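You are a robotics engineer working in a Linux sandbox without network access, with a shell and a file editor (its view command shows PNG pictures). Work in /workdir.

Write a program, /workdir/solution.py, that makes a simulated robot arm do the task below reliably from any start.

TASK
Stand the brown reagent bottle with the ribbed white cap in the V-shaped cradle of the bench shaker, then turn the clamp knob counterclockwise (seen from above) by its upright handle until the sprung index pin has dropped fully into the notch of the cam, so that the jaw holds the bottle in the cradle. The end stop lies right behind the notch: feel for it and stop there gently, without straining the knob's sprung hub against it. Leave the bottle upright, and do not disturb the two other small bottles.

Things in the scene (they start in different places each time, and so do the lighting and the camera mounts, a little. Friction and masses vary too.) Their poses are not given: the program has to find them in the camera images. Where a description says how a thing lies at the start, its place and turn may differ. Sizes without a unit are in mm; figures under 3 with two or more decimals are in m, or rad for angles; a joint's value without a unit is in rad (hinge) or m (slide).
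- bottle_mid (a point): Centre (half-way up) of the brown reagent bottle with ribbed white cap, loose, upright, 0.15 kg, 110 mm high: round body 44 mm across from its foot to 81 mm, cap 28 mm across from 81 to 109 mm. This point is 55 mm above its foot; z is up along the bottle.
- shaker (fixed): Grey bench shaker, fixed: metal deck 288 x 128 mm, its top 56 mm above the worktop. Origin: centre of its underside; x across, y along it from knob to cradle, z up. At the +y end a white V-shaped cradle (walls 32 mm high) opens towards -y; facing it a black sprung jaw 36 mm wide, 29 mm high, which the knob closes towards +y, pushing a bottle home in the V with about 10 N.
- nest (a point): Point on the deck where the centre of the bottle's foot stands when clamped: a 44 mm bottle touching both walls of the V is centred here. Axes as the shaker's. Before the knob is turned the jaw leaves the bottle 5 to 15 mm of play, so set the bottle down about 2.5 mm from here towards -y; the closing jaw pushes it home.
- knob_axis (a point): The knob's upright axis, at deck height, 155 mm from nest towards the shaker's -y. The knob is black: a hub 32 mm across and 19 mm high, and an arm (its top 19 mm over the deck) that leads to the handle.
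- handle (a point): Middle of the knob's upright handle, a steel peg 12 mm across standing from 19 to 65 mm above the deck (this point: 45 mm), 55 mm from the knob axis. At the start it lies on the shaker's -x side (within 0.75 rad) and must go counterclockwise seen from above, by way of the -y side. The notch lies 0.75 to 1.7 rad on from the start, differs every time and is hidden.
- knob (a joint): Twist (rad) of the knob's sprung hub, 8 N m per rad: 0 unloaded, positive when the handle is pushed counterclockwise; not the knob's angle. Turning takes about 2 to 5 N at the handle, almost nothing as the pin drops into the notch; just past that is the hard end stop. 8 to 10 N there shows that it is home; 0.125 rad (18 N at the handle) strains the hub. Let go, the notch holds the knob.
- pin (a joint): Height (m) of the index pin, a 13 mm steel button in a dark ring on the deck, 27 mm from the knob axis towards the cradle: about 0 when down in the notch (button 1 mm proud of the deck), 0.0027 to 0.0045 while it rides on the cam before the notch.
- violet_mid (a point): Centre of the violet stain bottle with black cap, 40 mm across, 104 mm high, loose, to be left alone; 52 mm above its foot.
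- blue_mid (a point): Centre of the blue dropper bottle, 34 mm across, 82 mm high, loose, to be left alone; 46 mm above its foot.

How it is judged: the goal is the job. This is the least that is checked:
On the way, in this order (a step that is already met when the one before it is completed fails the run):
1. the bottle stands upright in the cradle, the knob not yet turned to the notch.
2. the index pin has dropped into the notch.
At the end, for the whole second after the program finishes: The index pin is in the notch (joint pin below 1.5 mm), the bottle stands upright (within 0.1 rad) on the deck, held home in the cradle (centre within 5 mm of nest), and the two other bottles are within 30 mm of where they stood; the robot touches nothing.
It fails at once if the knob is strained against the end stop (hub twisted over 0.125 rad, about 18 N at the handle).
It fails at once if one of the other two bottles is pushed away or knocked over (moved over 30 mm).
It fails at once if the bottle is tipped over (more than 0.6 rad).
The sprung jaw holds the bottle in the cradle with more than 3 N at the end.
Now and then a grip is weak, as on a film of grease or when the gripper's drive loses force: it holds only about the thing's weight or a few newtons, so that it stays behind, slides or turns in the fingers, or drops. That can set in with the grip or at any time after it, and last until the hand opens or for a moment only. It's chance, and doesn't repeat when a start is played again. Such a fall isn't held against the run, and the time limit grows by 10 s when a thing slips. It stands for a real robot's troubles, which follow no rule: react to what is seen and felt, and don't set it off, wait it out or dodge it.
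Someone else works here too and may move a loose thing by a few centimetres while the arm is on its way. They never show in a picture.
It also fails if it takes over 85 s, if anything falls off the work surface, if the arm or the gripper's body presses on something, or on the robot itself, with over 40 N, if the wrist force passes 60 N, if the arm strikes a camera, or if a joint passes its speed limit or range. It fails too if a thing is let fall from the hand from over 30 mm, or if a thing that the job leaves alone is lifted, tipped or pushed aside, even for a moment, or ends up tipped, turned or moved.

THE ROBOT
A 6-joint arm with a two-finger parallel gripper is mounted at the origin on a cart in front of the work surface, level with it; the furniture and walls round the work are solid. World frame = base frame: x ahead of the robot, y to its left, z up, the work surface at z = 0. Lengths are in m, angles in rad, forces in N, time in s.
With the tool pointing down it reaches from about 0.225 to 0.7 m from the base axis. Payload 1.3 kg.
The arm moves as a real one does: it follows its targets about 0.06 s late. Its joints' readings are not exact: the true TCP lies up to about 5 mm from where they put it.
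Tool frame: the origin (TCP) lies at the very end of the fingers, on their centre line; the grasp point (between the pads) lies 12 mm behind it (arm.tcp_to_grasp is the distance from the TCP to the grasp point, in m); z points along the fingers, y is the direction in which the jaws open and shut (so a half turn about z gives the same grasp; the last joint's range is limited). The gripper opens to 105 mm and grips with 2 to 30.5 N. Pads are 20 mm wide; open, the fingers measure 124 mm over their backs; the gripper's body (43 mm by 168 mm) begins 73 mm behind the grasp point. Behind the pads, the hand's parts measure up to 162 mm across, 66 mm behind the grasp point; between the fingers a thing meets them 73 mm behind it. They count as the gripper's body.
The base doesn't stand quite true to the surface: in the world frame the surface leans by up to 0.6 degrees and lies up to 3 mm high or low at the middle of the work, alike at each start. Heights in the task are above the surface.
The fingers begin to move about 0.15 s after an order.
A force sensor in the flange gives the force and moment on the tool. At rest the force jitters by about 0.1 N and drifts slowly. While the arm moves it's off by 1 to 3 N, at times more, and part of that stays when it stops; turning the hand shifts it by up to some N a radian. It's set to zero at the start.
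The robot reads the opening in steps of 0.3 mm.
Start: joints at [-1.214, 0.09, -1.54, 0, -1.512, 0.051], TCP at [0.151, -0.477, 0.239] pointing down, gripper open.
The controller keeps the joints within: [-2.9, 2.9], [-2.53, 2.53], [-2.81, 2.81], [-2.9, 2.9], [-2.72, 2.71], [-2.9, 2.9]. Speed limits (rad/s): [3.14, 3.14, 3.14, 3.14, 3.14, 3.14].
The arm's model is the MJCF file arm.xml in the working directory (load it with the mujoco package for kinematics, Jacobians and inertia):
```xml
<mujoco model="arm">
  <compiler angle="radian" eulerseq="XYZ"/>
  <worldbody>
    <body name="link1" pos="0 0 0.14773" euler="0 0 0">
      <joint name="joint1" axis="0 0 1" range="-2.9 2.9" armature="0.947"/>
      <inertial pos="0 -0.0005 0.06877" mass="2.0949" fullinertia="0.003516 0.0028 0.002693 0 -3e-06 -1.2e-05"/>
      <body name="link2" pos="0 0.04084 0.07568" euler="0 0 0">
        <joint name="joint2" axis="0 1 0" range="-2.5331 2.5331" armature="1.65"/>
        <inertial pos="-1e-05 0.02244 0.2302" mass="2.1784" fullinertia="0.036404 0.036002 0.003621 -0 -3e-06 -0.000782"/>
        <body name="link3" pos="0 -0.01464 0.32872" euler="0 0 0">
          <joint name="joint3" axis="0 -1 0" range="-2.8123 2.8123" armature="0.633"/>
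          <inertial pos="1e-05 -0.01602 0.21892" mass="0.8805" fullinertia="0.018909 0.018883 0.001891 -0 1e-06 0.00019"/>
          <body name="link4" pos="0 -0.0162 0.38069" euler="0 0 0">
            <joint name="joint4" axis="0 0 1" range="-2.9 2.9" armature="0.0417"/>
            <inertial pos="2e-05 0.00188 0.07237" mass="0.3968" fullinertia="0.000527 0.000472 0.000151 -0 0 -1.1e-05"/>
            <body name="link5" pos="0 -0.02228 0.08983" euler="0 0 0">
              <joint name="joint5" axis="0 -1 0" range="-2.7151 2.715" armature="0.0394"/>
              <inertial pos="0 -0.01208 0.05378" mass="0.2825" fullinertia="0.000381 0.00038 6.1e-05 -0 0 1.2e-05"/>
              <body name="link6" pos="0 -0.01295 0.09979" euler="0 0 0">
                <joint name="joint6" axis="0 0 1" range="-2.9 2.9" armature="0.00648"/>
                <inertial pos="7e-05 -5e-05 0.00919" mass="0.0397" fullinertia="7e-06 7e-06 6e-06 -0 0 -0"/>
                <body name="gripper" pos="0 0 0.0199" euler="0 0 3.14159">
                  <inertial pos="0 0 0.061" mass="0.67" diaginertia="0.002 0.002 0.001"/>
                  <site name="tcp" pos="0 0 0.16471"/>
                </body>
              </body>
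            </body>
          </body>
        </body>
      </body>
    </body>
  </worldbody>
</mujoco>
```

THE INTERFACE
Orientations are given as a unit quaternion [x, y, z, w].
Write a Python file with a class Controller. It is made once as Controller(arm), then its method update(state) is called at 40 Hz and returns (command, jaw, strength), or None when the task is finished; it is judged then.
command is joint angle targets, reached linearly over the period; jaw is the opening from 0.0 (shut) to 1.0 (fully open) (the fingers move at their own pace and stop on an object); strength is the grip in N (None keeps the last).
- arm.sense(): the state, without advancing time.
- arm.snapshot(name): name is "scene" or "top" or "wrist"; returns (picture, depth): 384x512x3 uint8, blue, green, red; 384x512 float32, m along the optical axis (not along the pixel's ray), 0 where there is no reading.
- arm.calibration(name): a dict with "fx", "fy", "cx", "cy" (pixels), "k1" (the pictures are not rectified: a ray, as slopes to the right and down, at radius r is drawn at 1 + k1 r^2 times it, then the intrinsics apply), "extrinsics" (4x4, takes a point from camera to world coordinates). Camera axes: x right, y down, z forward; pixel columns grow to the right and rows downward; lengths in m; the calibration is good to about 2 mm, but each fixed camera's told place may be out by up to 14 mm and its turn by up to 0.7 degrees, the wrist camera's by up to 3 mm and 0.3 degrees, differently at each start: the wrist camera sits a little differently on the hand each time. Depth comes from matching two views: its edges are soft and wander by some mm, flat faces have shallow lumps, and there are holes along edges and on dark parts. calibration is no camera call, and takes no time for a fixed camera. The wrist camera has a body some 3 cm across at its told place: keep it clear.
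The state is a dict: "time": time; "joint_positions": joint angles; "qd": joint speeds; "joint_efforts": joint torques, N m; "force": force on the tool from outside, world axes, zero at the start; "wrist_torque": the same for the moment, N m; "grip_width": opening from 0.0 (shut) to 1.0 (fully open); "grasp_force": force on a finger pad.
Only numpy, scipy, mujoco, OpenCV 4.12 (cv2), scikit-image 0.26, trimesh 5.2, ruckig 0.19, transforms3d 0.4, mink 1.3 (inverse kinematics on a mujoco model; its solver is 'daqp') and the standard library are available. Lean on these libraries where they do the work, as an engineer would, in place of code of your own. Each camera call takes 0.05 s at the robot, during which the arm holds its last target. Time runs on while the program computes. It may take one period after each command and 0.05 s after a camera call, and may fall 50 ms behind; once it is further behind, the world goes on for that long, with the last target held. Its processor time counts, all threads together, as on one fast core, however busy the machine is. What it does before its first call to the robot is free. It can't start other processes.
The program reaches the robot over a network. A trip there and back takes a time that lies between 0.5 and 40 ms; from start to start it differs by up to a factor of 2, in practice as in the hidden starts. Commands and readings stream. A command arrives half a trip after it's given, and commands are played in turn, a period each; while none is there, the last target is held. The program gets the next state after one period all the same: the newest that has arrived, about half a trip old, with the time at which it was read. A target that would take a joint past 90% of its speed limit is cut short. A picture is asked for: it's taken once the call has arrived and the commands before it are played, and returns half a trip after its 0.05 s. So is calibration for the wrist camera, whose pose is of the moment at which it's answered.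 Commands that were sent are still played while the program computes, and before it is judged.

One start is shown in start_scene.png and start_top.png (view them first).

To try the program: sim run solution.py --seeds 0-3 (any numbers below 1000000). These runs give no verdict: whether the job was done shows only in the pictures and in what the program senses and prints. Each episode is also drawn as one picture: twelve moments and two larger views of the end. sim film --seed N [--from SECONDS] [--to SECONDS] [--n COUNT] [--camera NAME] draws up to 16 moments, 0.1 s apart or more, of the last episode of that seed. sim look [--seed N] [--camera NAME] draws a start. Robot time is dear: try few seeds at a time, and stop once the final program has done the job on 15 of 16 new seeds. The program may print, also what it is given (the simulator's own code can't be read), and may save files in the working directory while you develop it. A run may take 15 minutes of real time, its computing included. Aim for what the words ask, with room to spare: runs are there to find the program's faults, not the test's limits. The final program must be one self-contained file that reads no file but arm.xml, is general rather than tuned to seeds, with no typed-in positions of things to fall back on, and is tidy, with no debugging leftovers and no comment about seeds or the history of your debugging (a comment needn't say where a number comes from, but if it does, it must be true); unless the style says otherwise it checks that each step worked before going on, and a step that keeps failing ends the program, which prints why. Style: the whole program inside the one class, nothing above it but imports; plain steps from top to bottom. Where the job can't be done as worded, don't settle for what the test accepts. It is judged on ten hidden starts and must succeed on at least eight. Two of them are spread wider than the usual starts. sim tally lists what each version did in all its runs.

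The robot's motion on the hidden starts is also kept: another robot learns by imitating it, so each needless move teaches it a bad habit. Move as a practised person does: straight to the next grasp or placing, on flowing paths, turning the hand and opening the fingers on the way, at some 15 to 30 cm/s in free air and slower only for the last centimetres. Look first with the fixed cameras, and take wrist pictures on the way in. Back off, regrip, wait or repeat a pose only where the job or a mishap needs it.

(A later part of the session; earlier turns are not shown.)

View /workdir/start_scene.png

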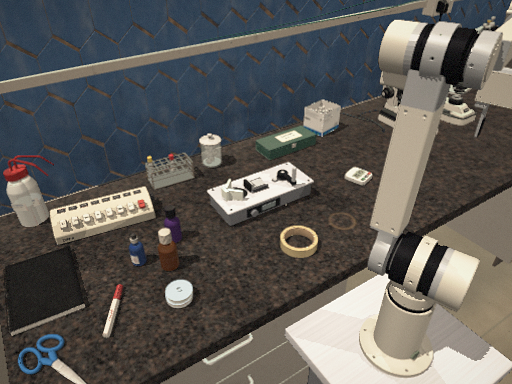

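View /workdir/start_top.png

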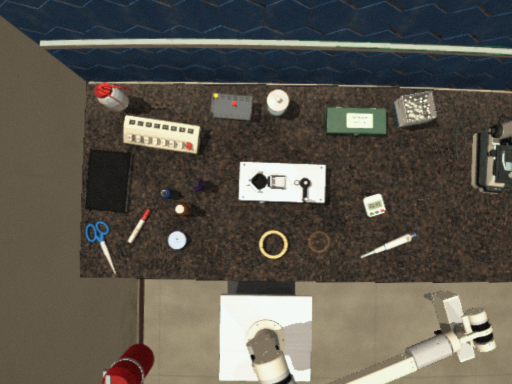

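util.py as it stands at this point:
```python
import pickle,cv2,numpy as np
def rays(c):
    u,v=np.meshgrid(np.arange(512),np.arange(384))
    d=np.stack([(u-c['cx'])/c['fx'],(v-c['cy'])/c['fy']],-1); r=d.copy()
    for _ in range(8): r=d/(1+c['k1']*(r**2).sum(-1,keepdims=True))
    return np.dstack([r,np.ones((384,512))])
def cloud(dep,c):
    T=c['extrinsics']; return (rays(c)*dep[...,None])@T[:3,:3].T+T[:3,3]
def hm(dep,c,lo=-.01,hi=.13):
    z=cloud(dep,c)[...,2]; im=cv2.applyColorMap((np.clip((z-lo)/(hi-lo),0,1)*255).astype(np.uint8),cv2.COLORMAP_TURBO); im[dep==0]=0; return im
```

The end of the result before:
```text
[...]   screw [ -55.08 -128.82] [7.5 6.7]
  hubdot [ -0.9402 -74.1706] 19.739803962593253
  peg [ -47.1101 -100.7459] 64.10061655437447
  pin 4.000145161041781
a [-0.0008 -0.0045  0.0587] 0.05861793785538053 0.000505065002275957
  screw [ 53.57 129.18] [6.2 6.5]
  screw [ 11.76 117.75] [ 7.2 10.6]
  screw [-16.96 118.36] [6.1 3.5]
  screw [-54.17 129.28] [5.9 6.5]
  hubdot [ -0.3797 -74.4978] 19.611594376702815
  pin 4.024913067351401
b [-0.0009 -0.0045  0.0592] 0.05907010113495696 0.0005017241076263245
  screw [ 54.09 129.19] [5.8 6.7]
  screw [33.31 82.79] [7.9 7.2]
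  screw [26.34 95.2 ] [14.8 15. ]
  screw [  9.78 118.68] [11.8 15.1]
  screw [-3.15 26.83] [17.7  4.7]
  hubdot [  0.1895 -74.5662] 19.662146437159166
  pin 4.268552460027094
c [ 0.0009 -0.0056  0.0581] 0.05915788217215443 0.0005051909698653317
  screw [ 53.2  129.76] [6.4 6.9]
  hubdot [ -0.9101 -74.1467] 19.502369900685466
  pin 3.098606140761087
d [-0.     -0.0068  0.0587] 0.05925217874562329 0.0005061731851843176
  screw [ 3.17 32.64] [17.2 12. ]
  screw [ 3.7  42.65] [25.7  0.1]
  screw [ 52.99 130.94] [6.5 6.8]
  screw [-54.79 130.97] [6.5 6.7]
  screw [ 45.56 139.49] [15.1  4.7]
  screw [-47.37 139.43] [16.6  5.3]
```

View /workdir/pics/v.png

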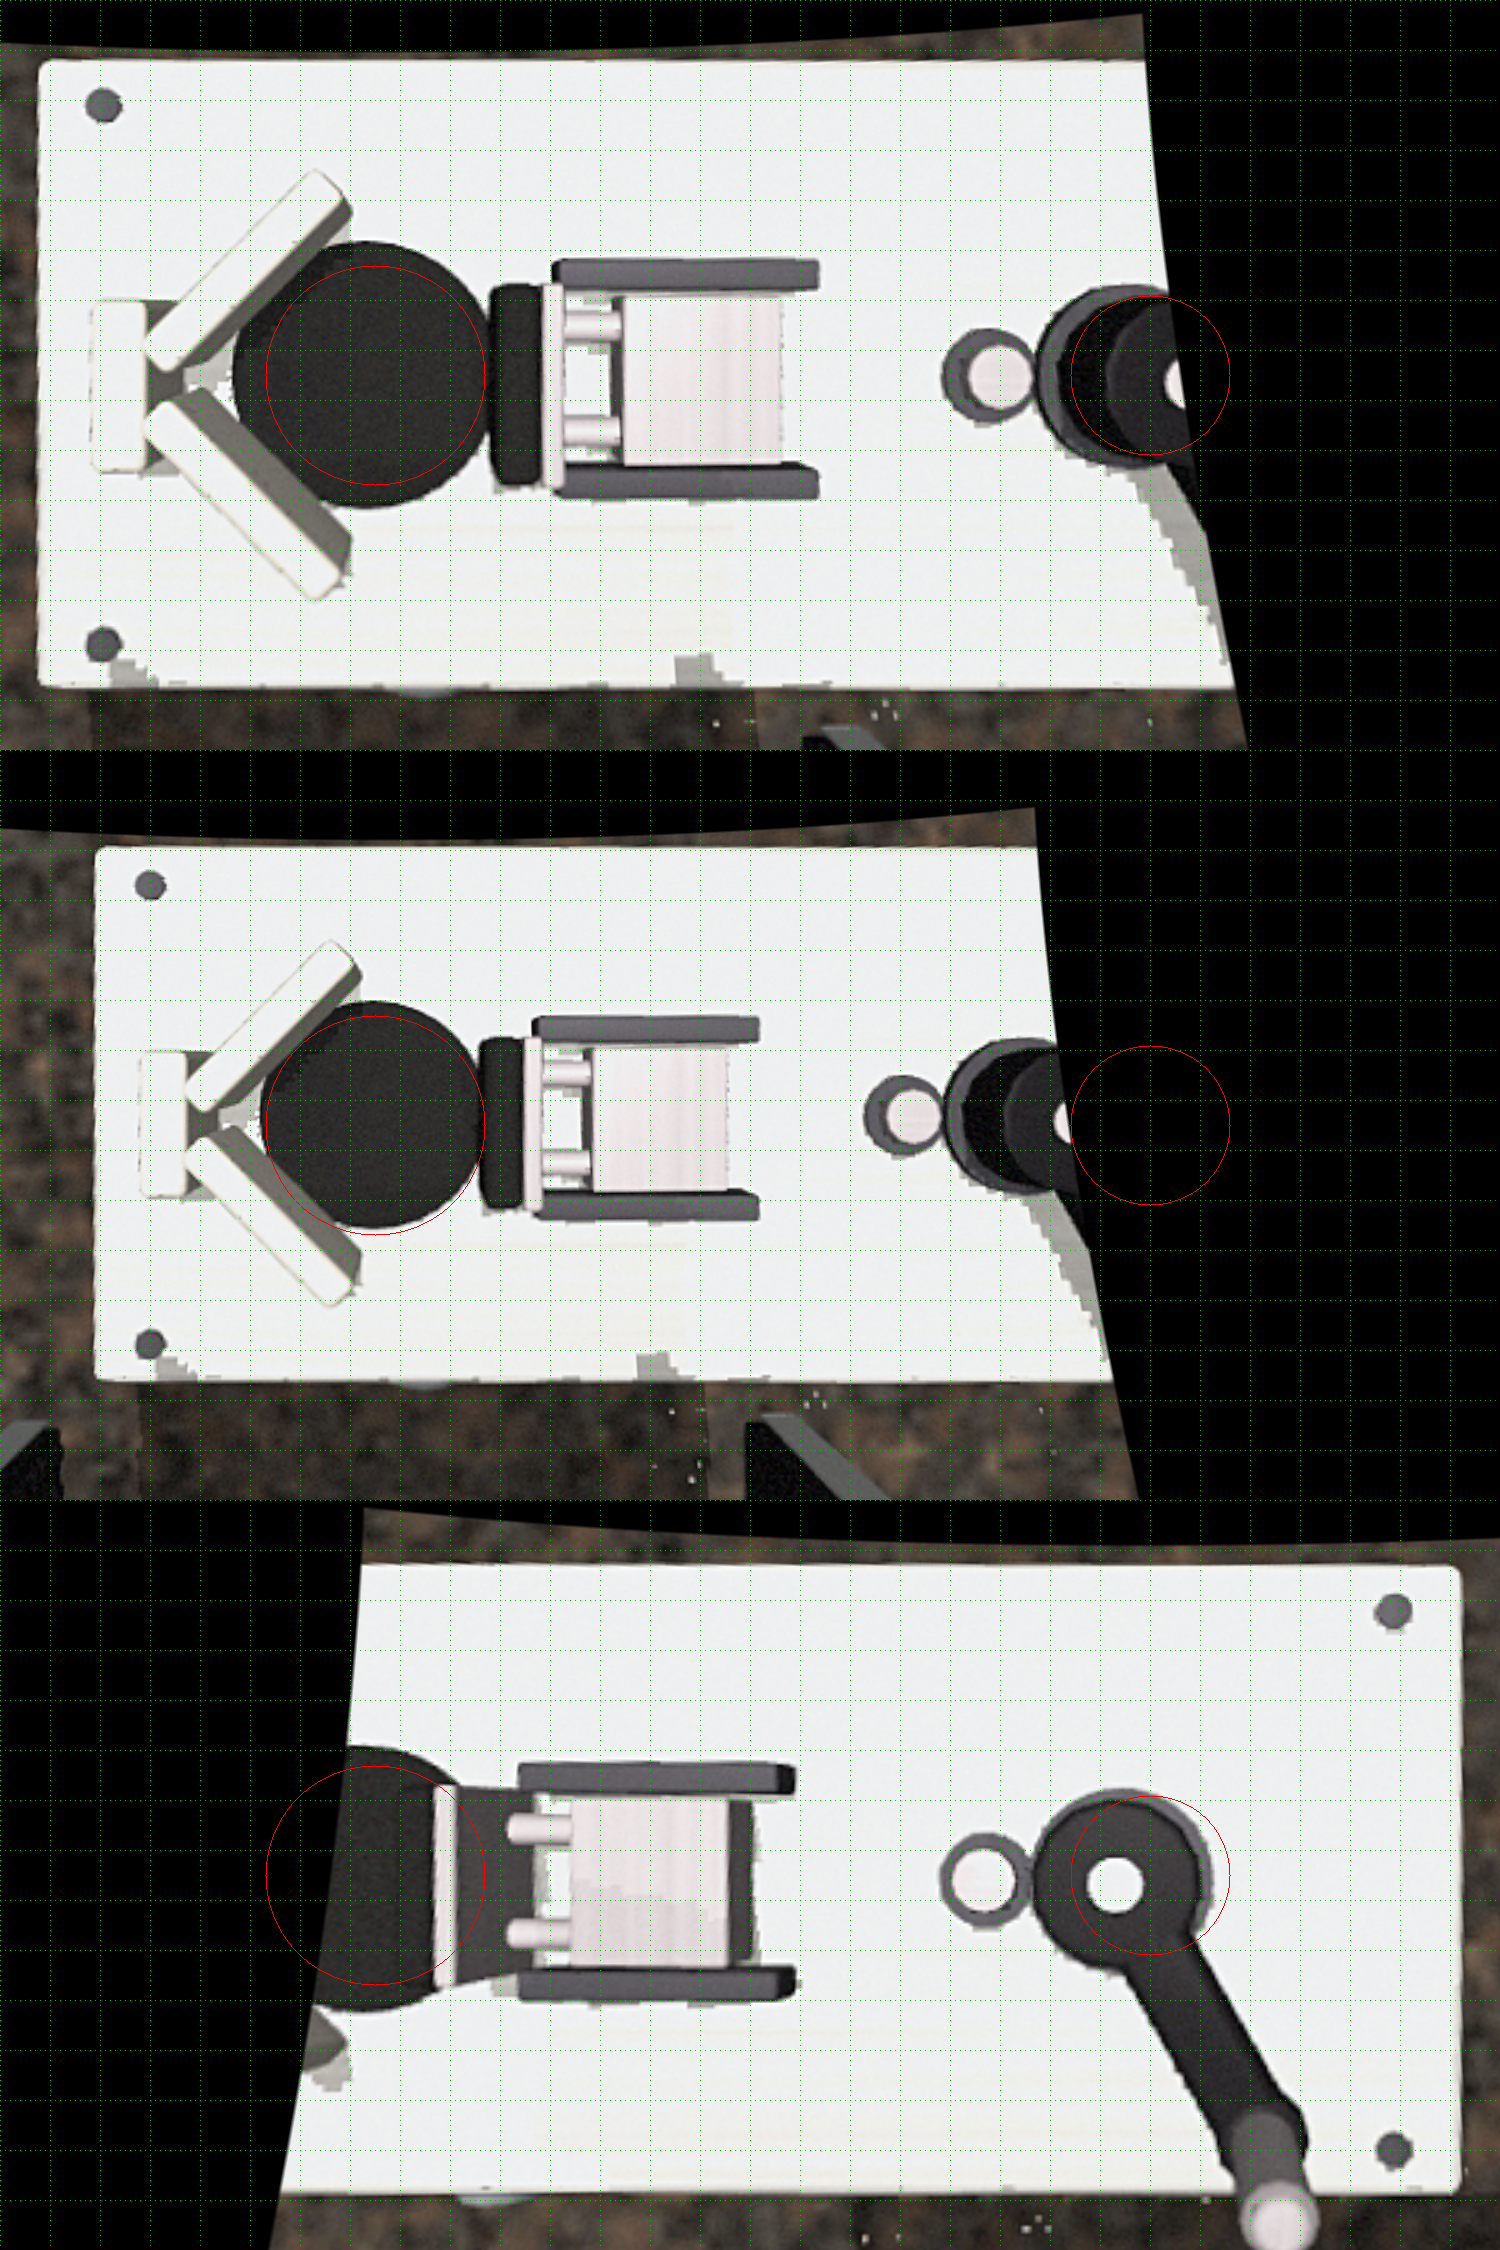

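```bash
cd /workdir; cat > v.py <<'E'
from util import *
from scipy import ndimage
np.set_printoptions(precision=2,suppress=True,linewidth=200)
log,p=pickle.load(open('data/e_0.42089.pkl','rb'))
for n in ['knob0','knob','mid0','mid','nest0','nest']:
    im,dep,c,T=p[n];P=cloud(dep,c);m=(abs(P[...,2]-.058)<.008)&(im.min(2)>150)
    lab,nn=ndimage.label(im.min(2)>140)
    for i in range(1,nn+1):
        k=(lab==i)&(dep>0)
        if 100<k.sum()<900 and abs(np.median(P[k][:,2])-.063)<.006: print(n,'pin',P[k].mean(0)*1e3,'cam',c['extrinsics'][:3,3]*1e3,'deck',np.median(P[m][:,2])*1e3)
for a,b in zip(log,log[1:]):
    if b['time']-a['time']>.03 and a['time']<6: print('%.3f %.3f'%(a['time'],b['time']),a['T'][:3,3]*1e3,b['T'][:3,3]*1e3)
im,dep,c,T=p['lift']; c=dict(c,extrinsics=np.linalg.inv(T)@c['extrinsics']); P=cloud(dep,c)[dep>0]*1e3
P=P[(abs(P[:,1]-2)<3)&(abs(P[:,0])<40)]
print([(int(109.5-48.3-z),round(float(np.median(P[abs(P[:,2]-z)<.7,0])),1)) for z in range(-47,64,3)])
for i in range(8):
    d=pickle.load(open(f'data/s{i}.pkl','rb')); im,dep,cc=d['wrist']; P=cloud(dep,c)[dep>0]*1e3
    o=[]
    for s in (1,-1):
        Q=P[(P[:,2]>-35)&(P[:,2]<-8)&(P[:,1]*s>30)]; o+=[np.percentile(Q[:,0],80),s*np.percentile(s*Q[:,1],20)]
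    print(i,np.array(o),(o[1]+o[3])/2)
E
python3 v.py
```

```text
knob0 pin [ 584.97 -136.4    63.05] cam [ 591.86 -177.79  294.56] deck 58.72703180023725
knob pin [ 584.93 -136.41   63.04] cam [ 591.86 -177.79  294.56] deck 58.71734994356828
mid0 pin [597.87  17.26  59.21] cam [634.42 -99.2  345.96] deck 58.62653367905995
mid0 pin [ 584.77 -136.4    63.25] cam [634.42 -99.2  345.96] deck 58.62653367905995
mid pin [598.12  16.96  59.19] cam [ 633.85 -100.69  345.18] deck 58.691797234893706
mid pin [ 585.1  -136.85   63.26] cam [ 633.85 -100.69  345.18] deck 58.691797234893706
nest0 pin [599.59  17.54  60.08] cam [609.26 -24.28 270.27] deck 59.26686420434335
nest0 pin [ 586.2  -136.27   63.9 ] cam [609.26 -24.28 270.27] deck 59.26686420434335
nest pin [598.82  17.02  59.48] cam [609.38 -24.31 273.73] deck 58.82903836242995
nest pin [ 585.68 -136.73   63.48] cam [609.38 -24.31 273.73] deck 58.82903836242995
0.000 0.075 [ 150.31 -476.16  237.22] [ 150.32 -476.16  237.18]
2.975 3.058 [ 527.14 -168.76  149.98] [ 527.14 -168.75  149.97]
3.433 3.508 [ 527.16 -168.75  149.97] [ 527.15 -168.73  149.97]
4.058 4.133 [570.42 -90.86 201.36] [570.09 -90.46 201.04]
4.508 4.592 [569.52 -91.66 200.73] [569.23 -91.82 200.38]
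5.167 5.242 [542.73 -15.81 125.65] [543.47 -15.28 126.55]
5.617 5.692 [544.22 -15.26 129.  ] [544.51 -15.24 129.33]
[(108, 2.2), (105, 13.9), (102, 14.1), (99, 14.5), (96, 14.3), (93, 14.3), (90, 14.1), (87, 14.1), (84, 14.1), (81, 13.2), (78, 12.6), (75, 11.8), (72, 13.6), (69, 18.7), (66, 20.9), (63, 22.6), (60, 23.1), (57, 23.1), (54, 23.5), (51, 23.7), (48, 23.8), (45, 23.7), (42, 23.6), (39, 23.7), (36, 24.1), (33, 24.2), (30, 24.5), (27, 24.3), (24, 24.5), (21, 24.5), (18, 24.4), (15, 24.3), (12, 24.4), (9, 23.5), (6, 23.3), (3, 23.4), (0, 22.0)]
0 [  7.92  53.75   7.62 -51.13] 1.3113744664914329
1 [  8.34  50.63   8.18 -53.93] -1.6472124252164626
2 [  6.91  53.13   7.09 -51.86] 0.63508703066395
3 [  9.83  52.77   9.71 -51.78] 0.4949940174783869
4 [ 10.28  52.74   9.59 -52.1 ] 0.31505576422488346
5 [ 11.2   53.61  11.32 -51.35] 1.1273647667664939
6 [  9.62  53.38   9.2  -51.01] 1.1842465262899502
7 [  9.53  52.05   8.72 -53.11] -0.5304409884243881
```

```bash
cd /workdir; cat > solution.py <<'E'
from types import SimpleNamespace

import cv2
import mujoco
import numpy as np
import ruckig
from scipy import ndimage
from scipy.optimize import least_squares
from scipy.spatial.transform import Rotation


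class Controller:
    """Stands the brown bottle in the shaker's cradle and turns the clamp knob to its notch.

    The job is a generator: each yield lets one control period pass. A pose of the hand is
    [x, y, z, yaw, pitch]: the TCP, the heading of the tool's x axis (the camera's side) and
    the lean about the jaws' axis, 0 when the fingers point down.
    """

    PERIOD = 0.025
    REACH = 0.75
    FULL_OPENING = 0.105
    FREE_SPEED = 0.27
    UP = np.array([0.0, 0.0, 1.0])

    # The bottle's outline as (radius, height), and how it is held.
    OUTLINE = np.array([[0, 0], [22, 0], [22, 61], [18, 69], [11.5, 73], [11.5, 79],
                        [14, 82], [14, 109.5], [0, 109.5]]) / 1000
    BOTTLE_HEIGHT = 0.1095
    TIP_HEIGHT = 0.044
    BOTTLE_OPENING = 0.074
    BOTTLE_GRIP = 28.0
    CARRY_CLEARANCE = 0.045  # more than the bottle's body can slide in the pads

    # The shaker: places in its own frame, heights above its deck.
    DECK_HEIGHT = 0.056
    WALL_HEIGHT = 0.032
    NEST = np.array([0.0, 0.080, 0.0])
    SET_DOWN = np.array([0.0, 0.0775, 0.0])
    KNOB_AXIS = np.array([0.0, -0.075, 0.0])
    PIN = np.array([0.0, -0.048, 0.0])
    SCREWS = [(x, y) for x in (-0.054, 0.054) for y in (-0.130, 0.130)]
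    HANDLE_RADIUS = 0.055
    HANDLE_TOP = 0.065
    HANDLE_OPENING = 0.040
    HANDLE_GRIP = 16.0
    HOME_FORCE = 9.0

    def __init__(self, arm):
        cv2.setNumThreads(1)
        self.arm = arm
        self.model = mujoco.MjModel.from_xml_path("arm.xml")
        self.data = mujoco.MjData(self.model)
        self.planner = ruckig.Ruckig(1)
        self.pixel_rays = {}
        self.mount_error = None
        self.strokes = []
        self.velocity = np.zeros(5)
        self.forces = []
        self.yaws = []
        self.opening = self.FULL_OPENING
        self.grip = self.BOTTLE_GRIP
        self.steps = self.job()

    def update(self, state):
        self.state = state
        self.hand = self.forward(state["joint_positions"])
        self.forces.append(state["force"])
        self.yaws.append(np.arctan2(self.hand[0, 1], -self.hand[1, 1]))
        try:
            next(self.steps)
            self.advance()
        except StopIteration:
            return None
        except RuntimeError as reason:
            print(f"Stopped: {reason}")
            return None
        return self.joints, self.opening / self.FULL_OPENING, self.grip

    # ------------------------------------------------------------------ the job

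    def job(self):
        self.joints = np.array(self.state["joint_positions"])
        self.pose = np.r_[self.hand[:3, 3], self.yaws[-1], 0.0]
        self.goal = self.pose.copy()

        self.overview = self.look("top")
        self.find_shaker(self.overview)
        bottle = self.find_bottle(self.overview) or self.find_bottle(self.look("scene"))

        for _ in range(5):
            if bottle is None:
                raise RuntimeError("the brown bottle is not to be seen")
            if ((yield from self.grasp_bottle(bottle)) and (yield from self.carry_bottle())
                    and (yield from self.place_bottle())):
                break
            bottle = yield from self.find_bottle_again()
        else:
            raise RuntimeError("the bottle could not be brought into the cradle")

        yield from self.reach_handle()
        for _ in range(5):
            if (yield from self.turn_knob()):
                break
        else:
            raise RuntimeError("the index pin does not drop into the notch")

        yield from self.move(self.goal + [0, 0, 0.06, 0, 0], 0.2)
        print("Done: the bottle is clamped and the pin is in the notch.")

    def grasp_bottle(self, bottle):
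        """Closes the fingers on the bottle's body from above. True if they hold it."""
        if bottle.axis[2] < 0.9:
            raise RuntimeError("the bottle lies on its side")
        self.opening = self.BOTTLE_OPENING
        if np.linalg.norm(bottle.foot[:2] - self.pose[:2]) > 0.012 or self.pose[2] > bottle.foot[2] + 0.14:
            self.obstacles = self.find_obstacles(self.overview, bottle)
            yaw = self.grasp_yaw(bottle, self.shaker_yaw)
            for _ in range(3):
                yield from self.travel(np.r_[bottle.foot + 0.16 * self.UP, yaw, 0.0])
                view = self.look("wrist")
                seen = self.find_bottle(view)
                if seen is not None:
                    break
                bottle = self.find_bottle(self.look("scene")) or bottle
            else:
                raise RuntimeError("the wrist camera does not find the bottle")
            bottle = seen
            hidden = self.obstacles[self.to_tool(self.obstacles, view.hand)[:, 0] < -0.04]
            far = self.obstacles[np.linalg.norm(self.obstacles[:, :2] - self.pose[:2], axis=1) > 0.1]
            self.obstacles = np.vstack([self.find_obstacles(view, bottle), hidden, far])
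            above = np.r_[bottle.foot[:2], self.goal[2], self.grasp_yaw(bottle, yaw), 0.0]
            yield from self.move(above, 0.15, overlap=0.4)

        grasp = np.r_[bottle.foot + self.TIP_HEIGHT * self.UP, self.goal[3], 0.0]
        if not (yield from self.move(grasp, 0.15, until=self.pressed(9.0))):
            print("The fingers met something on the way down.")
            yield from self.move(np.r_[self.goal[:2], bottle.foot[2] + 0.16, self.goal[3:]], 0.15)
            return False

        seen = self.find_bottle(self.look("wrist"))
        if seen is None or np.linalg.norm(seen.foot[:2] - grasp[:2]) > 0.006:
            print("The bottle is not between the pads.")
            return False
        yield from self.close_fingers(self.BOTTLE_GRIP)
        if self.grip_failing():
            print("The grip on the bottle is not sound.")
            yield from self.open_fingers(self.BOTTLE_OPENING)
            return False
        return True

    def carry_bottle(self):
        """Lifts the bottle over whatever is in the way to above the cradle. True if still held."""
        start = self.goal.copy()
        height = self.WALL_HEIGHT + self.CARRY_CLEARANCE + self.TIP_HEIGHT
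        above = np.r_[self.on_deck(self.SET_DOWN + height * self.UP), self.shaker_yaw, 0.0]

        length = np.linalg.norm(above[:2] - start[:2])
        heading = (above[:2] - start[:2]) / length
        along = (self.obstacles[:, :2] - start[:2]) @ heading
        aside = (self.obstacles[:, :2] - start[:2]) @ [-heading[1], heading[0]]
        in_way = (np.abs(aside) < 0.045) & (along > 0) & (along < length)
        tallest = self.obstacles[in_way, 2].max(initial=0.0)
        free_run = max(along[in_way].min(initial=length) - 0.04, 0.0)
        top = max(above[2], tallest + self.CARRY_CLEARANCE + self.TIP_HEIGHT)

        # Straight up at first, so that a bottle that stays behind is not dragged over.
        lift = self.begin(np.r_[start[:2], top, start[3:]], 0.2)
        while lift.left > 0 and (self.hand[2, 3] < start[2] + 0.045
                                 or lift.left > 0.4 + free_run / self.FREE_SPEED):
            if self.grip_failing():
                print("The grip gave way in the lift: setting the bottle down.")
                yield from self.brake()
                if self.width() > 0.015:
                    yield from self.move(start, 0.05, until=self.pressed(5.0))
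                yield from self.open_fingers(self.BOTTLE_OPENING)
                return False
            yield

        above[2] = top
        if not (yield from self.move(above, self.FREE_SPEED, until=lambda: self.width() < 0.040)):
            print("The bottle's body slid out of the pads.")
            yield from self.wait(0.2)
            if self.width() < 0.015:
                return False
            yield from self.move(np.r_[self.goal[:2], top + 0.03, self.goal[3:]], 0.08, overlap=0.2)
            yield from self.move(above + [0, 0, 0.03, 0, 0], 0.2, until=lambda: self.width() < 0.015)
        return self.width() > 0.015

    def place_bottle(self):
        """Lowers the bottle into the cradle and lets go. True if it is seen standing there."""
        for _ in range(4):
            # One picture shows both the deck and the bottle in the hand, so camera errors cancel.
            view = self.look("wrist")
            bottle = self.find_bottle(view)
            if bottle is None or self.width() < 0.015:
                return False
            if not self.refine_shaker(view):
                yield from self.move(self.goal + [0, 0, 0.03, 0, 0], 0.1)
                continue

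            seated = self.pose_to_stand(bottle, view, self.on_deck(self.SET_DOWN))
            yield from self.move(np.r_[seated[:2], max(self.goal[2], seated[2] + 0.04), seated[3:]], 0.1,
                                 overlap=0.3 if self.goal[2] > seated[2] + 0.06 else 0.0)
            yield from self.move(seated + [0, 0, 0.04, 0, 0], 0.12, overlap=0.15)
            yield from self.move(seated - [0, 0, 0.004, 0, 0], 0.04, until=self.pressed(4.0))

            if self.hand[2, 3] > seated[2] + 0.004:
                bottle = self.find_bottle(self.look("wrist"))
                if bottle is None or not self.in_cradle(bottle):
                    print("The bottle stopped short of the deck.")
                    yield from self.move(self.goal + [0, 0, 0.04, 0, 0], 0.1)
                    continue
            yield from self.open_fingers(self.BOTTLE_OPENING)
            bottle = self.find_bottle(self.look("wrist"))
            return bottle is not None and self.in_cradle(bottle)
        raise RuntimeError("the bottle does not go into the cradle")

    def find_bottle_again(self):
        """After a mishap: looks from where the hand is, then from higher up and with every camera."""
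        yield from self.open_fingers(self.BOTTLE_OPENING)
        bottle = self.find_bottle(self.look("wrist"))
        if bottle and bottle.axis[2] > 0.99 and np.linalg.norm(bottle.foot[:2] - self.pose[:2]) < 0.012:
            return bottle
        yield from self.move(np.r_[self.goal[:2], 0.23, self.goal[3], 0.0], 0.2)
        for camera in ("wrist", "scene", "top"):
            bottle = self.find_bottle(self.look(camera))
            if bottle is not None:
                break
        return bottle

    def reach_handle(self):
        """Brings the open fingers round the handle, their pads square to its path."""
        clear = self.on_deck(self.NEST)[2] + self.BOTTLE_HEIGHT + 0.02
        yield from self.move(np.r_[self.goal[:2], clear, self.goal[3:]], 0.2, overlap=0.25)
        above = self.handle_pose(self.handle_angle, self.HANDLE_TOP + 0.025)
        yield from self.move(np.r_[above[:2], clear, above[3:]], self.FREE_SPEED, overlap=0.5)
        self.opening = self.HANDLE_OPENING
        yield from self.move(above, 0.15)
        for _ in range(3):
            view = self.look("wrist")
            self.refine_shaker(view)
            if self.refine_handle(view):
                above = self.handle_pose(self.handle_angle, self.HANDLE_TOP + 0.025)
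                yield from self.move(above, 0.1, overlap=0.3)
                if (yield from self.move(self.handle_pose(self.handle_angle), 0.1, until=self.pressed(9.0))):
                    return
            yield from self.move(above + [0, 0, 0.03, 0, 0], 0.1)
        raise RuntimeError("the fingers do not find the knob's handle")

    def turn_knob(self):
        """Grips the handle, turns it until the end stop is felt, and lets go. True if the pin is down."""
        self.opening, self.grip = 0.0, self.HANDLE_GRIP
        yield from self.wait(0.15)
        unloaded = self.unloaded_force()
        yield from self.close_fingers(self.HANDLE_GRIP)
        if not 0.008 < self.width() < 0.018:
            raise RuntimeError("the handle is not between the fingers")

        start, rate = self.handle_angle, 0.0
        while self.handle_angle < start + 1.95:
            yaw = self.yaws[-1]
            push = (self.force(2)[:2] - unloaded(yaw)) @ [-np.sin(yaw), np.cos(yaw)]
            self.push = push
            if push > self.HOME_FORCE or self.width() > 0.018:
                break
            wanted = 0.35 * np.clip((self.HOME_FORCE - push) / 4.0, 0.15, 1.0)
            rate = min(wanted, rate + 1.5 * self.PERIOD)
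            self.handle_angle += rate * self.PERIOD
            self.goal = self.handle_pose(self.handle_angle)
            yield

        yield from self.open_fingers(self.HANDLE_OPENING)
        return self.pin_height(self.look("wrist")) < 0.002

    # ------------------------------------------------------------------ choosing poses

    def on_deck(self, point):
        """Shaker coordinates, with heights above the deck, to world coordinates."""
        return self.deck + Rotation.from_euler("z", self.shaker_yaw).apply(point)

    def in_cradle(self, bottle):
        offset = bottle.foot - self.on_deck(self.SET_DOWN)
        return bottle.axis[2] > np.cos(0.1) and np.linalg.norm(offset[:2]) < 0.008 and abs(offset[2]) < 0.004

    def handle_pose(self, angle, height=0.033):
        """The hand at the handle, which is turned by angle from the shaker's -x side."""
        radial = -self.HANDLE_RADIUS * np.array([np.cos(angle), np.sin(angle), 0.0])
        return np.r_[self.on_deck(self.KNOB_AXIS + radial + height * self.UP), self.shaker_yaw + angle, 0.0]

    def grasp_yaw(self, bottle, preferred):
        """The yaw nearest to the preferred one at which the open fingers clear the neighbours."""
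        near = self.obstacles - bottle.foot
        near = near[(np.linalg.norm(near[:, :2], axis=1) < 0.12) & (near[:, 2] > self.TIP_HEIGHT - 0.012)]
        yaws = preferred + np.linspace(-1.6, 1.6, 33)
        yaws = yaws[np.abs(yaws - self.shaker_yaw) < 1.7]
        cos, sin = np.cos(yaws)[:, None], np.sin(yaws)[:, None]
        half_span = np.interp(near[:, 2], [0.08, 0.12], [0.050, 0.070])
        gap_x = np.abs(cos * near[:, 0] + sin * near[:, 1]) - 0.012
        gap_y = np.abs(cos * near[:, 1] - sin * near[:, 0]) - half_span
        gap = np.maximum(gap_x, gap_y).min(axis=1, initial=0.018)
        return yaws[np.argmax(gap - 0.004 * np.abs(yaws - preferred))]

    def pose_to_stand(self, bottle, view, spot):
        """The pose of the hand at which the bottle, held as in the view, stands upright on spot."""
        axis = bottle.axis @ view.hand[:3, :3]
        pitch = np.arctan2(axis[0], -axis[2])
        pose = np.r_[spot, self.goal[3], pitch if abs(pitch) > 0.025 else 0.0]
        low = self.to_tool(bottle.foot + 0.015 * bottle.axis, view.hand)
        pose[:3] += 0.015 * self.UP - self.orientation(pose) @ low
        return pose

    # ------------------------------------------------------------------ seeing

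    def look(self, camera):
        """Takes a picture and gives each pixel its ray and its point (NaN without depth) in the world."""
        lens = self.arm.calibration(camera)
        picture, depth = self.arm.snapshot(camera)
        if camera not in self.pixel_rays:
            self.pixel_rays[camera] = self.undistorted_rays(lens, depth.shape)
        rays = self.pixel_rays[camera]
        local = rays * np.where(depth > 0, depth, np.float32(np.nan))[..., None]
        frame, hand = np.array(lens["extrinsics"]), None
        if camera == "wrist":
            frame, hand = self.align_to_fingers(frame, local)
        else:
            frame = self.align_to_worktop(frame, local)
        blue, green, red = cv2.split(picture)
        return SimpleNamespace(picture=picture, whiteness=cv2.min(cv2.min(blue, green), red), hand=hand,
                               origin=frame[:3, 3], rays=cv2.transform(rays, frame[:3, :3]),
                               points=cv2.transform(local, frame[:3]))

    @staticmethod
    def undistorted_rays(lens, shape):
        rows, columns = np.indices(shape, dtype=np.float32)
        x, y = (columns - lens["cx"]) / lens["fx"], (rows - lens["cy"]) / lens["fy"]
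        bend, scale = lens["k1"] * (x * x + y * y), 1.0
        for _ in range(6):
            scale = 1 / (1 + bend * scale * scale)
        return np.dstack([x * scale, y * scale, np.ones_like(x)]).astype(np.float32)

    def align_to_worktop(self, frame, local):
        """Corrects a fixed camera's pose so that it sees the worktop level at z = 0."""
        points = local[::5, ::5].reshape(-1, 3) @ frame[:3, :3].T + frame[:3, 3]
        points = points[(np.abs(points[:, 2]) < 0.04) & (points[:, 0] > 0.2)]
        slope_x, slope_y, level = self.fit_plane(points, (0.015, 0.008, 0.005))
        frame[:3, :3] = Rotation.from_rotvec([-slope_y, slope_x, 0]).as_matrix() @ frame[:3, :3]
        frame[2, 3] -= level + slope_x * frame[0, 3] + slope_y * frame[1, 3]
        return frame

    def align_to_fingers(self, frame, local):
        """Corrects the wrist camera's pose by where it sees the fingers; also gives the hand's pose."""
        if self.mount_error is None:
            points = local[::2, ::2].reshape(-1, 3) @ self.mount[:3, :3].T + self.mount[:3, 3]
            points = points[(points[:, 2] > -0.035) & (points[:, 2] < -0.008) & (np.abs(points[:, 0]) < 0.02)]
            left, right = points[points[:, 1] > 0, 1], points[points[:, 1] < 0, 1]
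            error = [np.percentile(points[:, 0], 80) - 0.009,
                     (np.percentile(left, 20) + np.percentile(right, 80)) / 2, 0.0]
            self.mount_error = np.clip(error, -0.004, 0.004)
        hand = frame @ np.linalg.inv(self.mount)
        frame[:3, 3] -= hand[:3, :3] @ self.mount_error
        return frame, hand

    @staticmethod
    def fit_plane(points, tolerances):
        """Fits z = a x + b y + c, leaving out the points beyond each tolerance in turn."""
        terms = np.c_[points[:, :2], np.ones(len(points))]
        plane = np.array([0.0, 0.0, np.median(points[:, 2])])
        for tolerance in tolerances:
            close = np.abs(terms @ plane - points[:, 2]) < tolerance
            plane = np.linalg.lstsq(terms[close], points[close, 2], rcond=None)[0]
        return plane

    @staticmethod
    def patches(view, mask, fewest):
        """The rays and the measured points of each connected patch of a mask."""
        count, labels, stats, _ = cv2.connectedComponentsWithStats(mask.astype(np.uint8), connectivity=4)
        for label in 1 + np.flatnonzero(stats[1:, cv2.CC_STAT_AREA] >= fewest):
            left, top, width, height, _ = stats[label]
            box = np.s_[top:top + height, left:left + width]
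            inside = labels[box] == label
            points = view.points[box][inside]
            points = points[np.isfinite(points[:, 2])]
            if len(points):
                yield view.rays[box][inside], points

    @staticmethod
    def at_height(view, rays, height):
        """Where rays meet a level plane, as (x, y)."""
        return (view.origin[:2] + rays[:, :2] * (height - view.origin[2]) / rays[:, 2:]).astype(np.float32)

    @staticmethod
    def to_tool(points, hand):
        return (points - hand[:3, 3]) @ hand[:3, :3]

    def find_shaker(self, view):
        """First estimate of the deck's pose and the handle's angle, from above."""
        raised = ~(view.points[..., 2] < 0.02)
        bright = view.whiteness > 0.55 * np.percentile(view.whiteness[raised], 99)
        best = (0.04, None, None)
        for rays, points in self.patches(view, bright & raised, 1000):
            if abs(np.median(points[:, 2]) - self.DECK_HEIGHT) < 0.015:
                centre, size, degrees = cv2.minAreaRect(self.at_height(view, rays, self.DECK_HEIGHT))
                misfit = abs(max(size) - 0.288) + abs(min(size) - 0.128)
                if misfit < best[0]:
                    best = (misfit, centre, np.radians(degrees + 90 * (size[0] > size[1])))
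        _, centre, yaw = best
        if centre is None:
            raise RuntimeError("the shaker is not to be seen")
        self.deck = np.r_[centre, self.DECK_HEIGHT]

        # The jaw and its rails darken the deck between its middle and the cradle.
        dark = self.at_height(view, view.rays[~bright & raised], self.DECK_HEIGHT + 0.015) - centre
        dark = dark @ Rotation.from_euler("z", yaw).as_matrix()[:2, :2]
        if dark[(np.abs(dark) < [0.03, 0.05]).all(axis=1), 1].mean() < 0:
            yaw, dark = yaw + np.pi, -dark
        self.shaker_yaw = (yaw + np.pi) % (2 * np.pi) - np.pi

        spoke = self.KNOB_AXIS[:2] - dark
        spoke = spoke[(np.abs(np.linalg.norm(spoke, axis=1) - 0.036) < 0.012) & (spoke[:, 0] > 0.013)]
        if not len(spoke):
            raise RuntimeError("the knob's arm is not to be seen")
        self.handle_angle = np.median(np.arctan2(spoke[:, 1], spoke[:, 0]))

    def refine_shaker(self, view):
        """Corrects the deck's pose by its round marks: dark screws, bright pin and hub centre."""
        points, whiteness = view.points[::3, ::3], view.whiteness[::3, ::3]
        flat = ((np.abs(points[..., 2] - self.deck[2]) < 0.012)
                & (np.linalg.norm(points[..., :2] - self.deck[:2], axis=2) < 0.14))
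        if flat.sum() < 300:
            return False
        level = np.median(points[flat, 2])
        bright = view.whiteness > 0.6 * np.percentile(whiteness[flat], 70)

        pairs = []
        for mask, kinds in ((~bright, [(0.007, 0.0, self.SCREWS)]),
                            (bright, [(0.013, 0.004, [self.PIN[:2]]), (0.0105, 0.0195, [self.KNOB_AXIS[:2]])])):
            for rays, measured in self.patches(view, mask, 30):
                height = np.median(measured[:, 2])
                for diameter, rise, places in kinds:
                    if len(rays) < 1500 and abs(height - level - rise) < 0.004:
                        spots = self.at_height(view, rays, height)
                        if np.abs(np.array(cv2.minAreaRect(spots)[1]) - diameter).max() < 0.002:
                            pairs += [(self.on_deck([*place, 0.0])[:2], spots.mean(axis=0)) for place in places]
        pairs = np.array([pair for pair in pairs if np.linalg.norm(pair[1] - pair[0]) < 0.035])
        if len(pairs) < 2:
            return False
        shifts = pairs[:, 1] - pairs[:, 0]
        agree = np.linalg.norm(shifts[:, None] - shifts, axis=2) < 0.007
        pairs = pairs[agree[agree.sum(axis=1).argmax()]]
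        if len(pairs) < 2:
            return False

        expected, seen = pairs[:, 0] @ [1, 1j], pairs[:, 1] @ [1, 1j]
        spread = expected - expected.mean()
        turn = np.angle(np.vdot(spread, seen)) if np.abs(spread).max() > 0.035 else 0.0
        centre = seen.mean() + (complex(*self.deck[:2]) - expected.mean()) * np.exp(1j * turn)
        self.deck = np.array([centre.real, centre.imag, level])
        self.shaker_yaw += turn
        self.marks = len(pairs), np.abs(seen - seen.mean() - spread * np.exp(1j * turn)).max()
        return True

    def refine_handle(self, view):
        """Corrects the handle's angle by the top of its peg."""
        top = self.on_deck(self.KNOB_AXIS + self.HANDLE_TOP * self.UP)
        spoke = top - view.points[np.abs(view.points[..., 2] - top[2]) < 0.003]
        spoke = spoke[np.abs(np.linalg.norm(spoke, axis=1) - self.HANDLE_RADIUS) < 0.01]
        if len(spoke) < 30:
            return False
        x, y, _ = Rotation.from_euler("z", -self.shaker_yaw).apply(np.median(spoke, axis=0))
        self.handle_angle = np.arctan2(y, x)
        return True

    def pin_height(self, view):
        """How far the index pin's button stands above the deck around it."""
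        points = view.points[np.abs(view.points[..., 2] - self.deck[2]) < 0.009]
        distance = np.linalg.norm(points[:, :2] - self.on_deck(self.PIN)[:2], axis=1)
        button, deck = points[distance < 0.0045, 2], points[np.abs(distance - 0.016) < 0.004, 2]
        if len(button) < 10 or len(deck) < 10:
            raise RuntimeError("the index pin is not to be seen")
        return np.median(button) - np.median(deck)

    def find_bottle(self, view):
        """The bottle's foot and axis, found by its brown glass and white cap, or None."""
        points = view.points
        brown = cv2.inRange(cv2.cvtColor(view.picture, cv2.COLOR_BGR2HSV), (6, 150, 35), (19, 255, 255)) > 0
        brown &= (points[..., 2] > 0.015) & (np.hypot(points[..., 0], points[..., 1]) < self.REACH + 0.03)
        glasses = sorted((glass for _, glass in self.patches(view, brown, 6)), key=len, reverse=True)
        for glass in glasses[:3]:
            middle = np.median(glass, axis=0)
            near = cv2.inRange(points, (middle - 0.1).tolist(), (middle + 0.1).tolist()) > 0
            near &= points[..., 2] > 0.01
            around = points[near]
            cap = around[view.whiteness[near] > 90]
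            cap = cap[(np.linalg.norm(cap[:, :2] - middle[:2], axis=1) < 0.045)
                      & (cap[:, 2] > middle[2] + 0.018) & self.off_hand(cap, view)]
            if len(cap) < 12:
                continue
            top = np.percentile(cap[:, 2], 90)
            tolerance = 0.015 if view.hand is None else 0.004
            foot = np.r_[cap[cap[:, 2] > top - tolerance, :2].mean(axis=0), top - self.BOTTLE_HEIGHT]
            bottle = SimpleNamespace(foot=foot, axis=self.UP)
            if view.hand is None:
                return bottle
            around = around[::1 + len(around) // 6000]
            bottle = self.fit_bottle(around[self.off_hand(around, view)], bottle)
            if bottle.quality > 0.6:
                return bottle
        return None

    def off_hand(self, points, view):
        """Which of a view's points belong neither to the fingers nor to the gripper's body."""
        if view.hand is None:
            return np.ones(len(points), bool)
        x, y, z = self.to_tool(points, view.hand).T
        return (z > -0.075) & ~((np.abs(x) < 0.016) & (z < 0.004) & (np.abs(y) > self.width() / 2 - 0.003))

    def fit_bottle(self, points, bottle):
        """Fits the bottle's shape to the points near a first guess of its pose."""
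        for margin in (0.012, 0.004):
            close = points[np.abs(self.off_surface(points, bottle)) < margin]
            close = close[::1 + len(close) // 400]
            if len(close) < 30:
                return SimpleNamespace(quality=0.0)
            middle, axis = bottle.foot + 0.07 * bottle.axis, bottle.axis
            across = np.linalg.svd(axis[None])[2][1:]

            def shifted(change):
                leaning = axis + change[3:] @ across / 0.04
                leaning /= np.linalg.norm(leaning)
                return SimpleNamespace(foot=middle + change[:3] - 0.07 * leaning, axis=leaning)

            fit = least_squares(lambda change: 1000 * self.off_surface(close, shifted(change)), np.zeros(5),
                                loss="soft_l1", x_scale=0.005, ftol=1e-3, max_nfev=8)
            bottle = shifted(fit.x)
        bottle.quality = np.mean(np.abs(fit.fun) < 1.5)
        return bottle

    def off_surface(self, points, bottle):
        """The distance of points from the bottle's surface, negative inside."""
        offset = points - bottle.foot
        height = offset @ bottle.axis
        place = np.linalg.norm(offset - height[:, None] * bottle.axis, axis=1) + 1j * height
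        corners = self.OUTLINE @ [1, 1j]
        edges = np.diff(corners)
        relative = (place[:, None] - corners[:-1]) / edges
        distance = np.abs((relative - np.clip(relative.real, 0, 1)) * edges).min(axis=1)
        radius = np.interp(height, self.OUTLINE[1:-1, 1], self.OUTLINE[1:-1, 0], left=0, right=0)
        return np.where(place.real < radius, -distance, distance)

    def find_obstacles(self, view, bottle):
        """Points on everything that stands on the worktop, apart from the bottle."""
        standing = (view.points[..., 2] > 0.025) & (view.points[..., 2] < 0.15)
        step = 1 if view.hand is None else 3
        points = view.points[::step, ::step][ndimage.binary_opening(standing[::step, ::step])]
        points = points[np.linalg.norm(points[:, :2], axis=1) < self.REACH + 0.1]
        offset = points - bottle.foot
        along = np.clip(offset @ bottle.axis, 0.0, self.BOTTLE_HEIGHT)
        return points[np.linalg.norm(offset - along[:, None] * bottle.axis, axis=1) > 0.038]

    # ------------------------------------------------------------------ feeling and gripping

    def width(self):
        return self.state["grip_width"] * self.FULL_OPENING

    def force(self, periods):
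        return np.mean(self.forces[-periods:], axis=0)

    def pressed(self, newtons):
        """A test for the hand being pushed up by so much more than it is now."""
        before = self.force(10)[2]
        return lambda: self.force(2)[2] > before + newtons

    def unloaded_force(self):
        """The level force that the sensor reads on the free hand, as a function of the hand's yaw.

        The sensor's offset turns with the hand; the turns made so far show how large it is.
        """
        turns = np.exp(1j * np.array(self.yaws))
        readings = np.array(self.forces) @ [1, 1j, 0]
        spread = turns - turns.mean()
        offset = np.vdot(spread, readings) / (np.vdot(spread, spread) + 1.0)
        now = readings[-5:].mean()

        def at_yaw(yaw):
            reading = now + offset * (np.exp(1j * yaw) - turns[-1])
            return np.array([reading.real, reading.imag])
        return at_yaw

    def grip_failing(self):
        return abs(self.width() - 0.044) > 0.004 or self.state["grasp_force"] < 0.5 * self.grip

    def close_fingers(self, grip):
        self.opening, self.grip = 0.0, grip
        widths = []
        while len(widths) < 50 and self.state["grasp_force"] < 0.9 * grip:
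            widths.append(self.width())
            if len(widths) > 14 and np.ptp(widths[-5:]) < 0.0005:
                break
            yield
        yield from self.wait(0.05)

    def open_fingers(self, opening):
        self.opening = opening
        for _ in range(60):
            if self.width() > opening - 0.008:
                return
            yield
        raise RuntimeError("the fingers do not open")

    # ------------------------------------------------------------------ moving

    def wait(self, seconds):
        for _ in range(round(seconds / self.PERIOD)):
            yield

    def begin(self, goal, speed):
        """Starts a smooth straight stroke from the last goal. Strokes that overlap in time add up."""
        change = goal - self.goal
        length = max(np.linalg.norm(change[:3]), np.linalg.norm(change[3:]) * max(speed / 1.2, 0.15), 1e-6)
        request, profile = ruckig.InputParameter(1), ruckig.Trajectory(1)
        request.current_position, request.target_position = [0.0], [length]
        request.max_velocity, request.max_acceleration, request.max_jerk = [speed], [0.8], [6.0]
        self.planner.calculate(request, profile)
        stroke = SimpleNamespace(change=change, length=length, profile=profile, left=profile.duration)
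        self.strokes.append(stroke)
        self.goal = np.array(goal)
        return stroke

    def move(self, goal, speed, overlap=0.0, until=None):
        """Moves to goal, handing over overlap seconds early. False if until() cut the move short."""
        self.begin(goal, speed)
        while any(stroke.left > overlap for stroke in self.strokes):
            if until is not None and until():
                yield from self.brake()
                return False
            yield
        return True

    def travel(self, goal):
        """A free move that keeps its height until near the goal and bows out round the arm's base."""
        level = np.r_[goal[:2], max(self.goal[2], goal[2]), goal[3:]]
        line = np.linspace(self.goal, level, 21)
        radii = np.linalg.norm(line[:, :2], axis=1)
        if radii.min() < min(0.28, radii[0], radii[-1]):
            via = line[radii.argmin()]
            via[:2] *= 0.32 / radii.min()
            yield from self.move(via, self.FREE_SPEED, overlap=0.47)
        yield from self.move(level, self.FREE_SPEED, overlap=0.9)
        yield from self.move(goal, 0.12)

    def brake(self):
        """Drops the strokes and stops: smoothly from speed, else where the hand actually is."""
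        self.strokes, self.goal = [], self.pose.copy()
        if self.velocity[2] < -0.5 * np.linalg.norm(self.velocity[:3]):
            self.goal[2] = max(self.goal[2], self.hand[2, 3] - 0.001)
            yield
            return
        steps = int(np.linalg.norm(self.velocity[:3]) / 1.5 / self.PERIOD) + 1
        for velocity in np.linspace(self.velocity, np.zeros(5), steps + 1)[1:]:
            self.goal = self.goal + velocity * self.PERIOD
            yield

    def advance(self):
        """Plays one period of the strokes and works out the joint targets."""
        pose = self.goal.copy()
        for stroke in self.strokes:
            stroke.left = max(stroke.left - self.PERIOD, 0.0)
            done = stroke.profile.at_time(stroke.profile.duration - stroke.left)[0][0]
            pose -= stroke.change * (1 - done / stroke.length)
        self.strokes = [stroke for stroke in self.strokes if stroke.left > 0]
        self.velocity, self.pose = (pose - self.pose) / self.PERIOD, pose
        self.joints = self.inverse(pose, self.joints)
        if self.joints is None:
            raise RuntimeError("the move leads out of the arm's reach")

    @staticmethod
    def orientation(pose):
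        return Rotation.from_euler("ZXY", [pose[3], np.pi, pose[4]]).as_matrix()

    def forward(self, joints):
        self.data.qpos[:] = joints
        mujoco.mj_kinematics(self.model, self.data)
        hand = np.eye(4)
        hand[:3, :3], hand[:3, 3] = self.data.site("tcp").xmat.reshape(3, 3), self.data.site("tcp").xpos
        return hand

    def inverse(self, pose, joints):
        """The joint angles for a pose, by Newton steps from nearby ones, or None."""
        wanted, jacobian = self.orientation(pose), np.zeros((6, 6))
        for _ in range(20):
            hand = self.forward(joints)
            error = np.r_[pose[:3] - hand[:3, 3], Rotation.from_matrix(wanted @ hand[:3, :3].T).as_rotvec()]
            if np.abs(error).max() < 1e-5:
                return joints if (np.abs(joints) < self.model.jnt_range[:, 1] - 0.02).all() else None
            mujoco.mj_comPos(self.model, self.data)
            mujoco.mj_jacSite(self.model, self.data, jacobian[:3], jacobian[3:], self.model.site("tcp").id)
            step = jacobian.T @ np.linalg.solve(jacobian @ jacobian.T + 1e-6 * np.eye(6), error)
            joints = joints + step / max(1.0, np.abs(step).max() / 0.3)
        return None
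E
python3 - <<'E'
s=open('/workdir/solution.py').read()
s=s.replace('''        self.goal = self.pose.copy()

        self.overview''','''        self.goal = self.pose.copy()
        self.mount = np.linalg.inv(self.hand) @ self.arm.calibration("wrist")["extrinsics"]

        self.overview''')
open('/workdir/solution.py','w').write(s)
E
cat > wrap.txt <<'E'

import pickle as _pk, time as _tm
np.set_printoptions(precision=4,suppress=True,linewidth=200)
_Base=Controller
class _Arm:
    def __init__(s,a,c): s.a=a; s.c=c
    def calibration(s,n): s.last=s.a.calibration(n); return s.last
    def snapshot(s,n):
        r=s.a.snapshot(n); s.c.pics.append((n,r[0],r[1],s.last,dict(s.c.state))); return r
    def sense(s): return s.a.sense()
class Controller(_Base):
    def __init__(self,arm):
        self.pics=[]; self.log=[]; self.phase=''; self.wk=False; super().__init__(_Arm(arm,self))
    def save(self):
        tag='%.5f'%self.pics[0][3]['extrinsics'][0,3]
        _pk.dump((self.log,self.pics,self.mount),open('/workdir/data/r_%s.pkl'%tag,'wb')); print('tag',tag)
    def update(self,s):
        try: r=super().update(s)
        except Exception: self.save(); raise
        g=self.steps.gi_yieldfrom; ph=g.__name__ if g else ''
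        loc=g.gi_frame.f_locals if g else {}
        if ph!=self.phase: print('%.2f'%s['time'],ph); self.phase=ph
        wk=self.opening==0 and 0<s['grasp_force']<.6*self.grip and len(self.log)>3 and all(0<l['grasp_force']<.6*self.grip for l in self.log[-3:])
        if wk!=self.wk: print('  %.2f weak'%s['time'],wk,'%.1f N %.1f mm'%(s['grasp_force'],self.width()*1e3)); self.wk=wk
        self.log.append(dict(s,pose=self.pose.copy(),T=self.hand,ph=ph,push=loc.get('push',np.nan),op=self.opening,yaw=self.yaws[-1]))
        if r is None: self.save()
        return r
    def find_bottle(self,v):
        t=_tm.process_time(); b=super().find_bottle(v)
        print('  bottle',b and (b.foot,b.axis,round(float(getattr(b,'quality',-1)),2), self.to_tool(b.foot,v.hand) if v.hand is not None else ''),'%.0f ms'%((_tm.process_time()-t)*1e3)); return b
    def find_shaker(self,v):
        super().find_shaker(v); print('  shaker',self.deck,'%.3f %.3f'%(self.shaker_yaw,self.handle_angle))
    def refine_shaker(self,v):
        r=super().refine_shaker(v); print('  shaker',r,self.deck,'%.3f'%self.shaker_yaw,getattr(self,'marks','')); return r
    def refine_handle(self,v):
        r=super().refine_handle(v); print('  handle',r,'%.3f'%self.handle_angle,'mount',self.mount_error); return r
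    def in_cradle(self,b):
        print('  from nest',Rotation.from_euler('z',-self.shaker_yaw).apply(b.foot-self.on_deck(self.NEST))*1e3); return super().in_cradle(b)
    def pin_height(self,v):
        r=super().pin_height(v); print('  pin %.2f mm angle %.3f'%(r*1e3,self.handle_angle)); return r
E
cat > off.py <<'E'
import pickle,numpy as np,time,sys
from solution import Controller
np.set_printoptions(precision=4,suppress=True,linewidth=200)
class A:
    def calibration(s,n): return d[n][2]
    def snapshot(s,n): return d[n][:2]
for i in range(8):
    d=pickle.load(open(f'data/s{i}.pkl','rb')); c=Controller(A()); t=time.process_time()
    r=c.update(d['state']); t=time.process_time()-t
    b=c.find_bottle(c.overview); b2=c.find_bottle(c.look('scene'))
    print(i,c.deck,'%.3f %.3f'%(c.shaker_yaw,c.handle_angle),b and b.foot,b2 and b2.foot,c.goal,len(c.obstacles),'%.3f'%t)
E
python3 off.py
```

```text
Traceback (most recent call last):
  File "/workdir/off.py", line 9, in <module>
    r=c.update(d['state']); t=time.process_time()-t
  File "/workdir/solution.py", line 71, in update
    next(self.steps)
    ~~~~^^^^^^^^^^^^
  File "/workdir/solution.py", line 90, in job
    bottle = self.find_bottle(self.overview) or self.find_bottle(self.look("scene"))
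             ~~~~~~~~~~~~~~~~^^^^^^^^^^^^^^^
  File "/workdir/solution.py", line 492, in find_bottle
    near = cv2.inRange(points, (middle - 0.1).tolist(), (middle + 0.1).tolist()) > 0
           ~~~~~~~~~~~^^^^^^^^^^^^^^^^^^^^^^^^^^^^^^^^^^^^^^^^^^^^^^^^^^^^^^^^^^
cv2.error: OpenCV(4.12.0) :-1: error: (-5:Bad argument) in function 'inRange'
> Overload resolution failed:
>  - lowerb is not a numpy array, neither a scalar
>  - Expected Ptr<cv::UMat> for argument 'lowerb'
```

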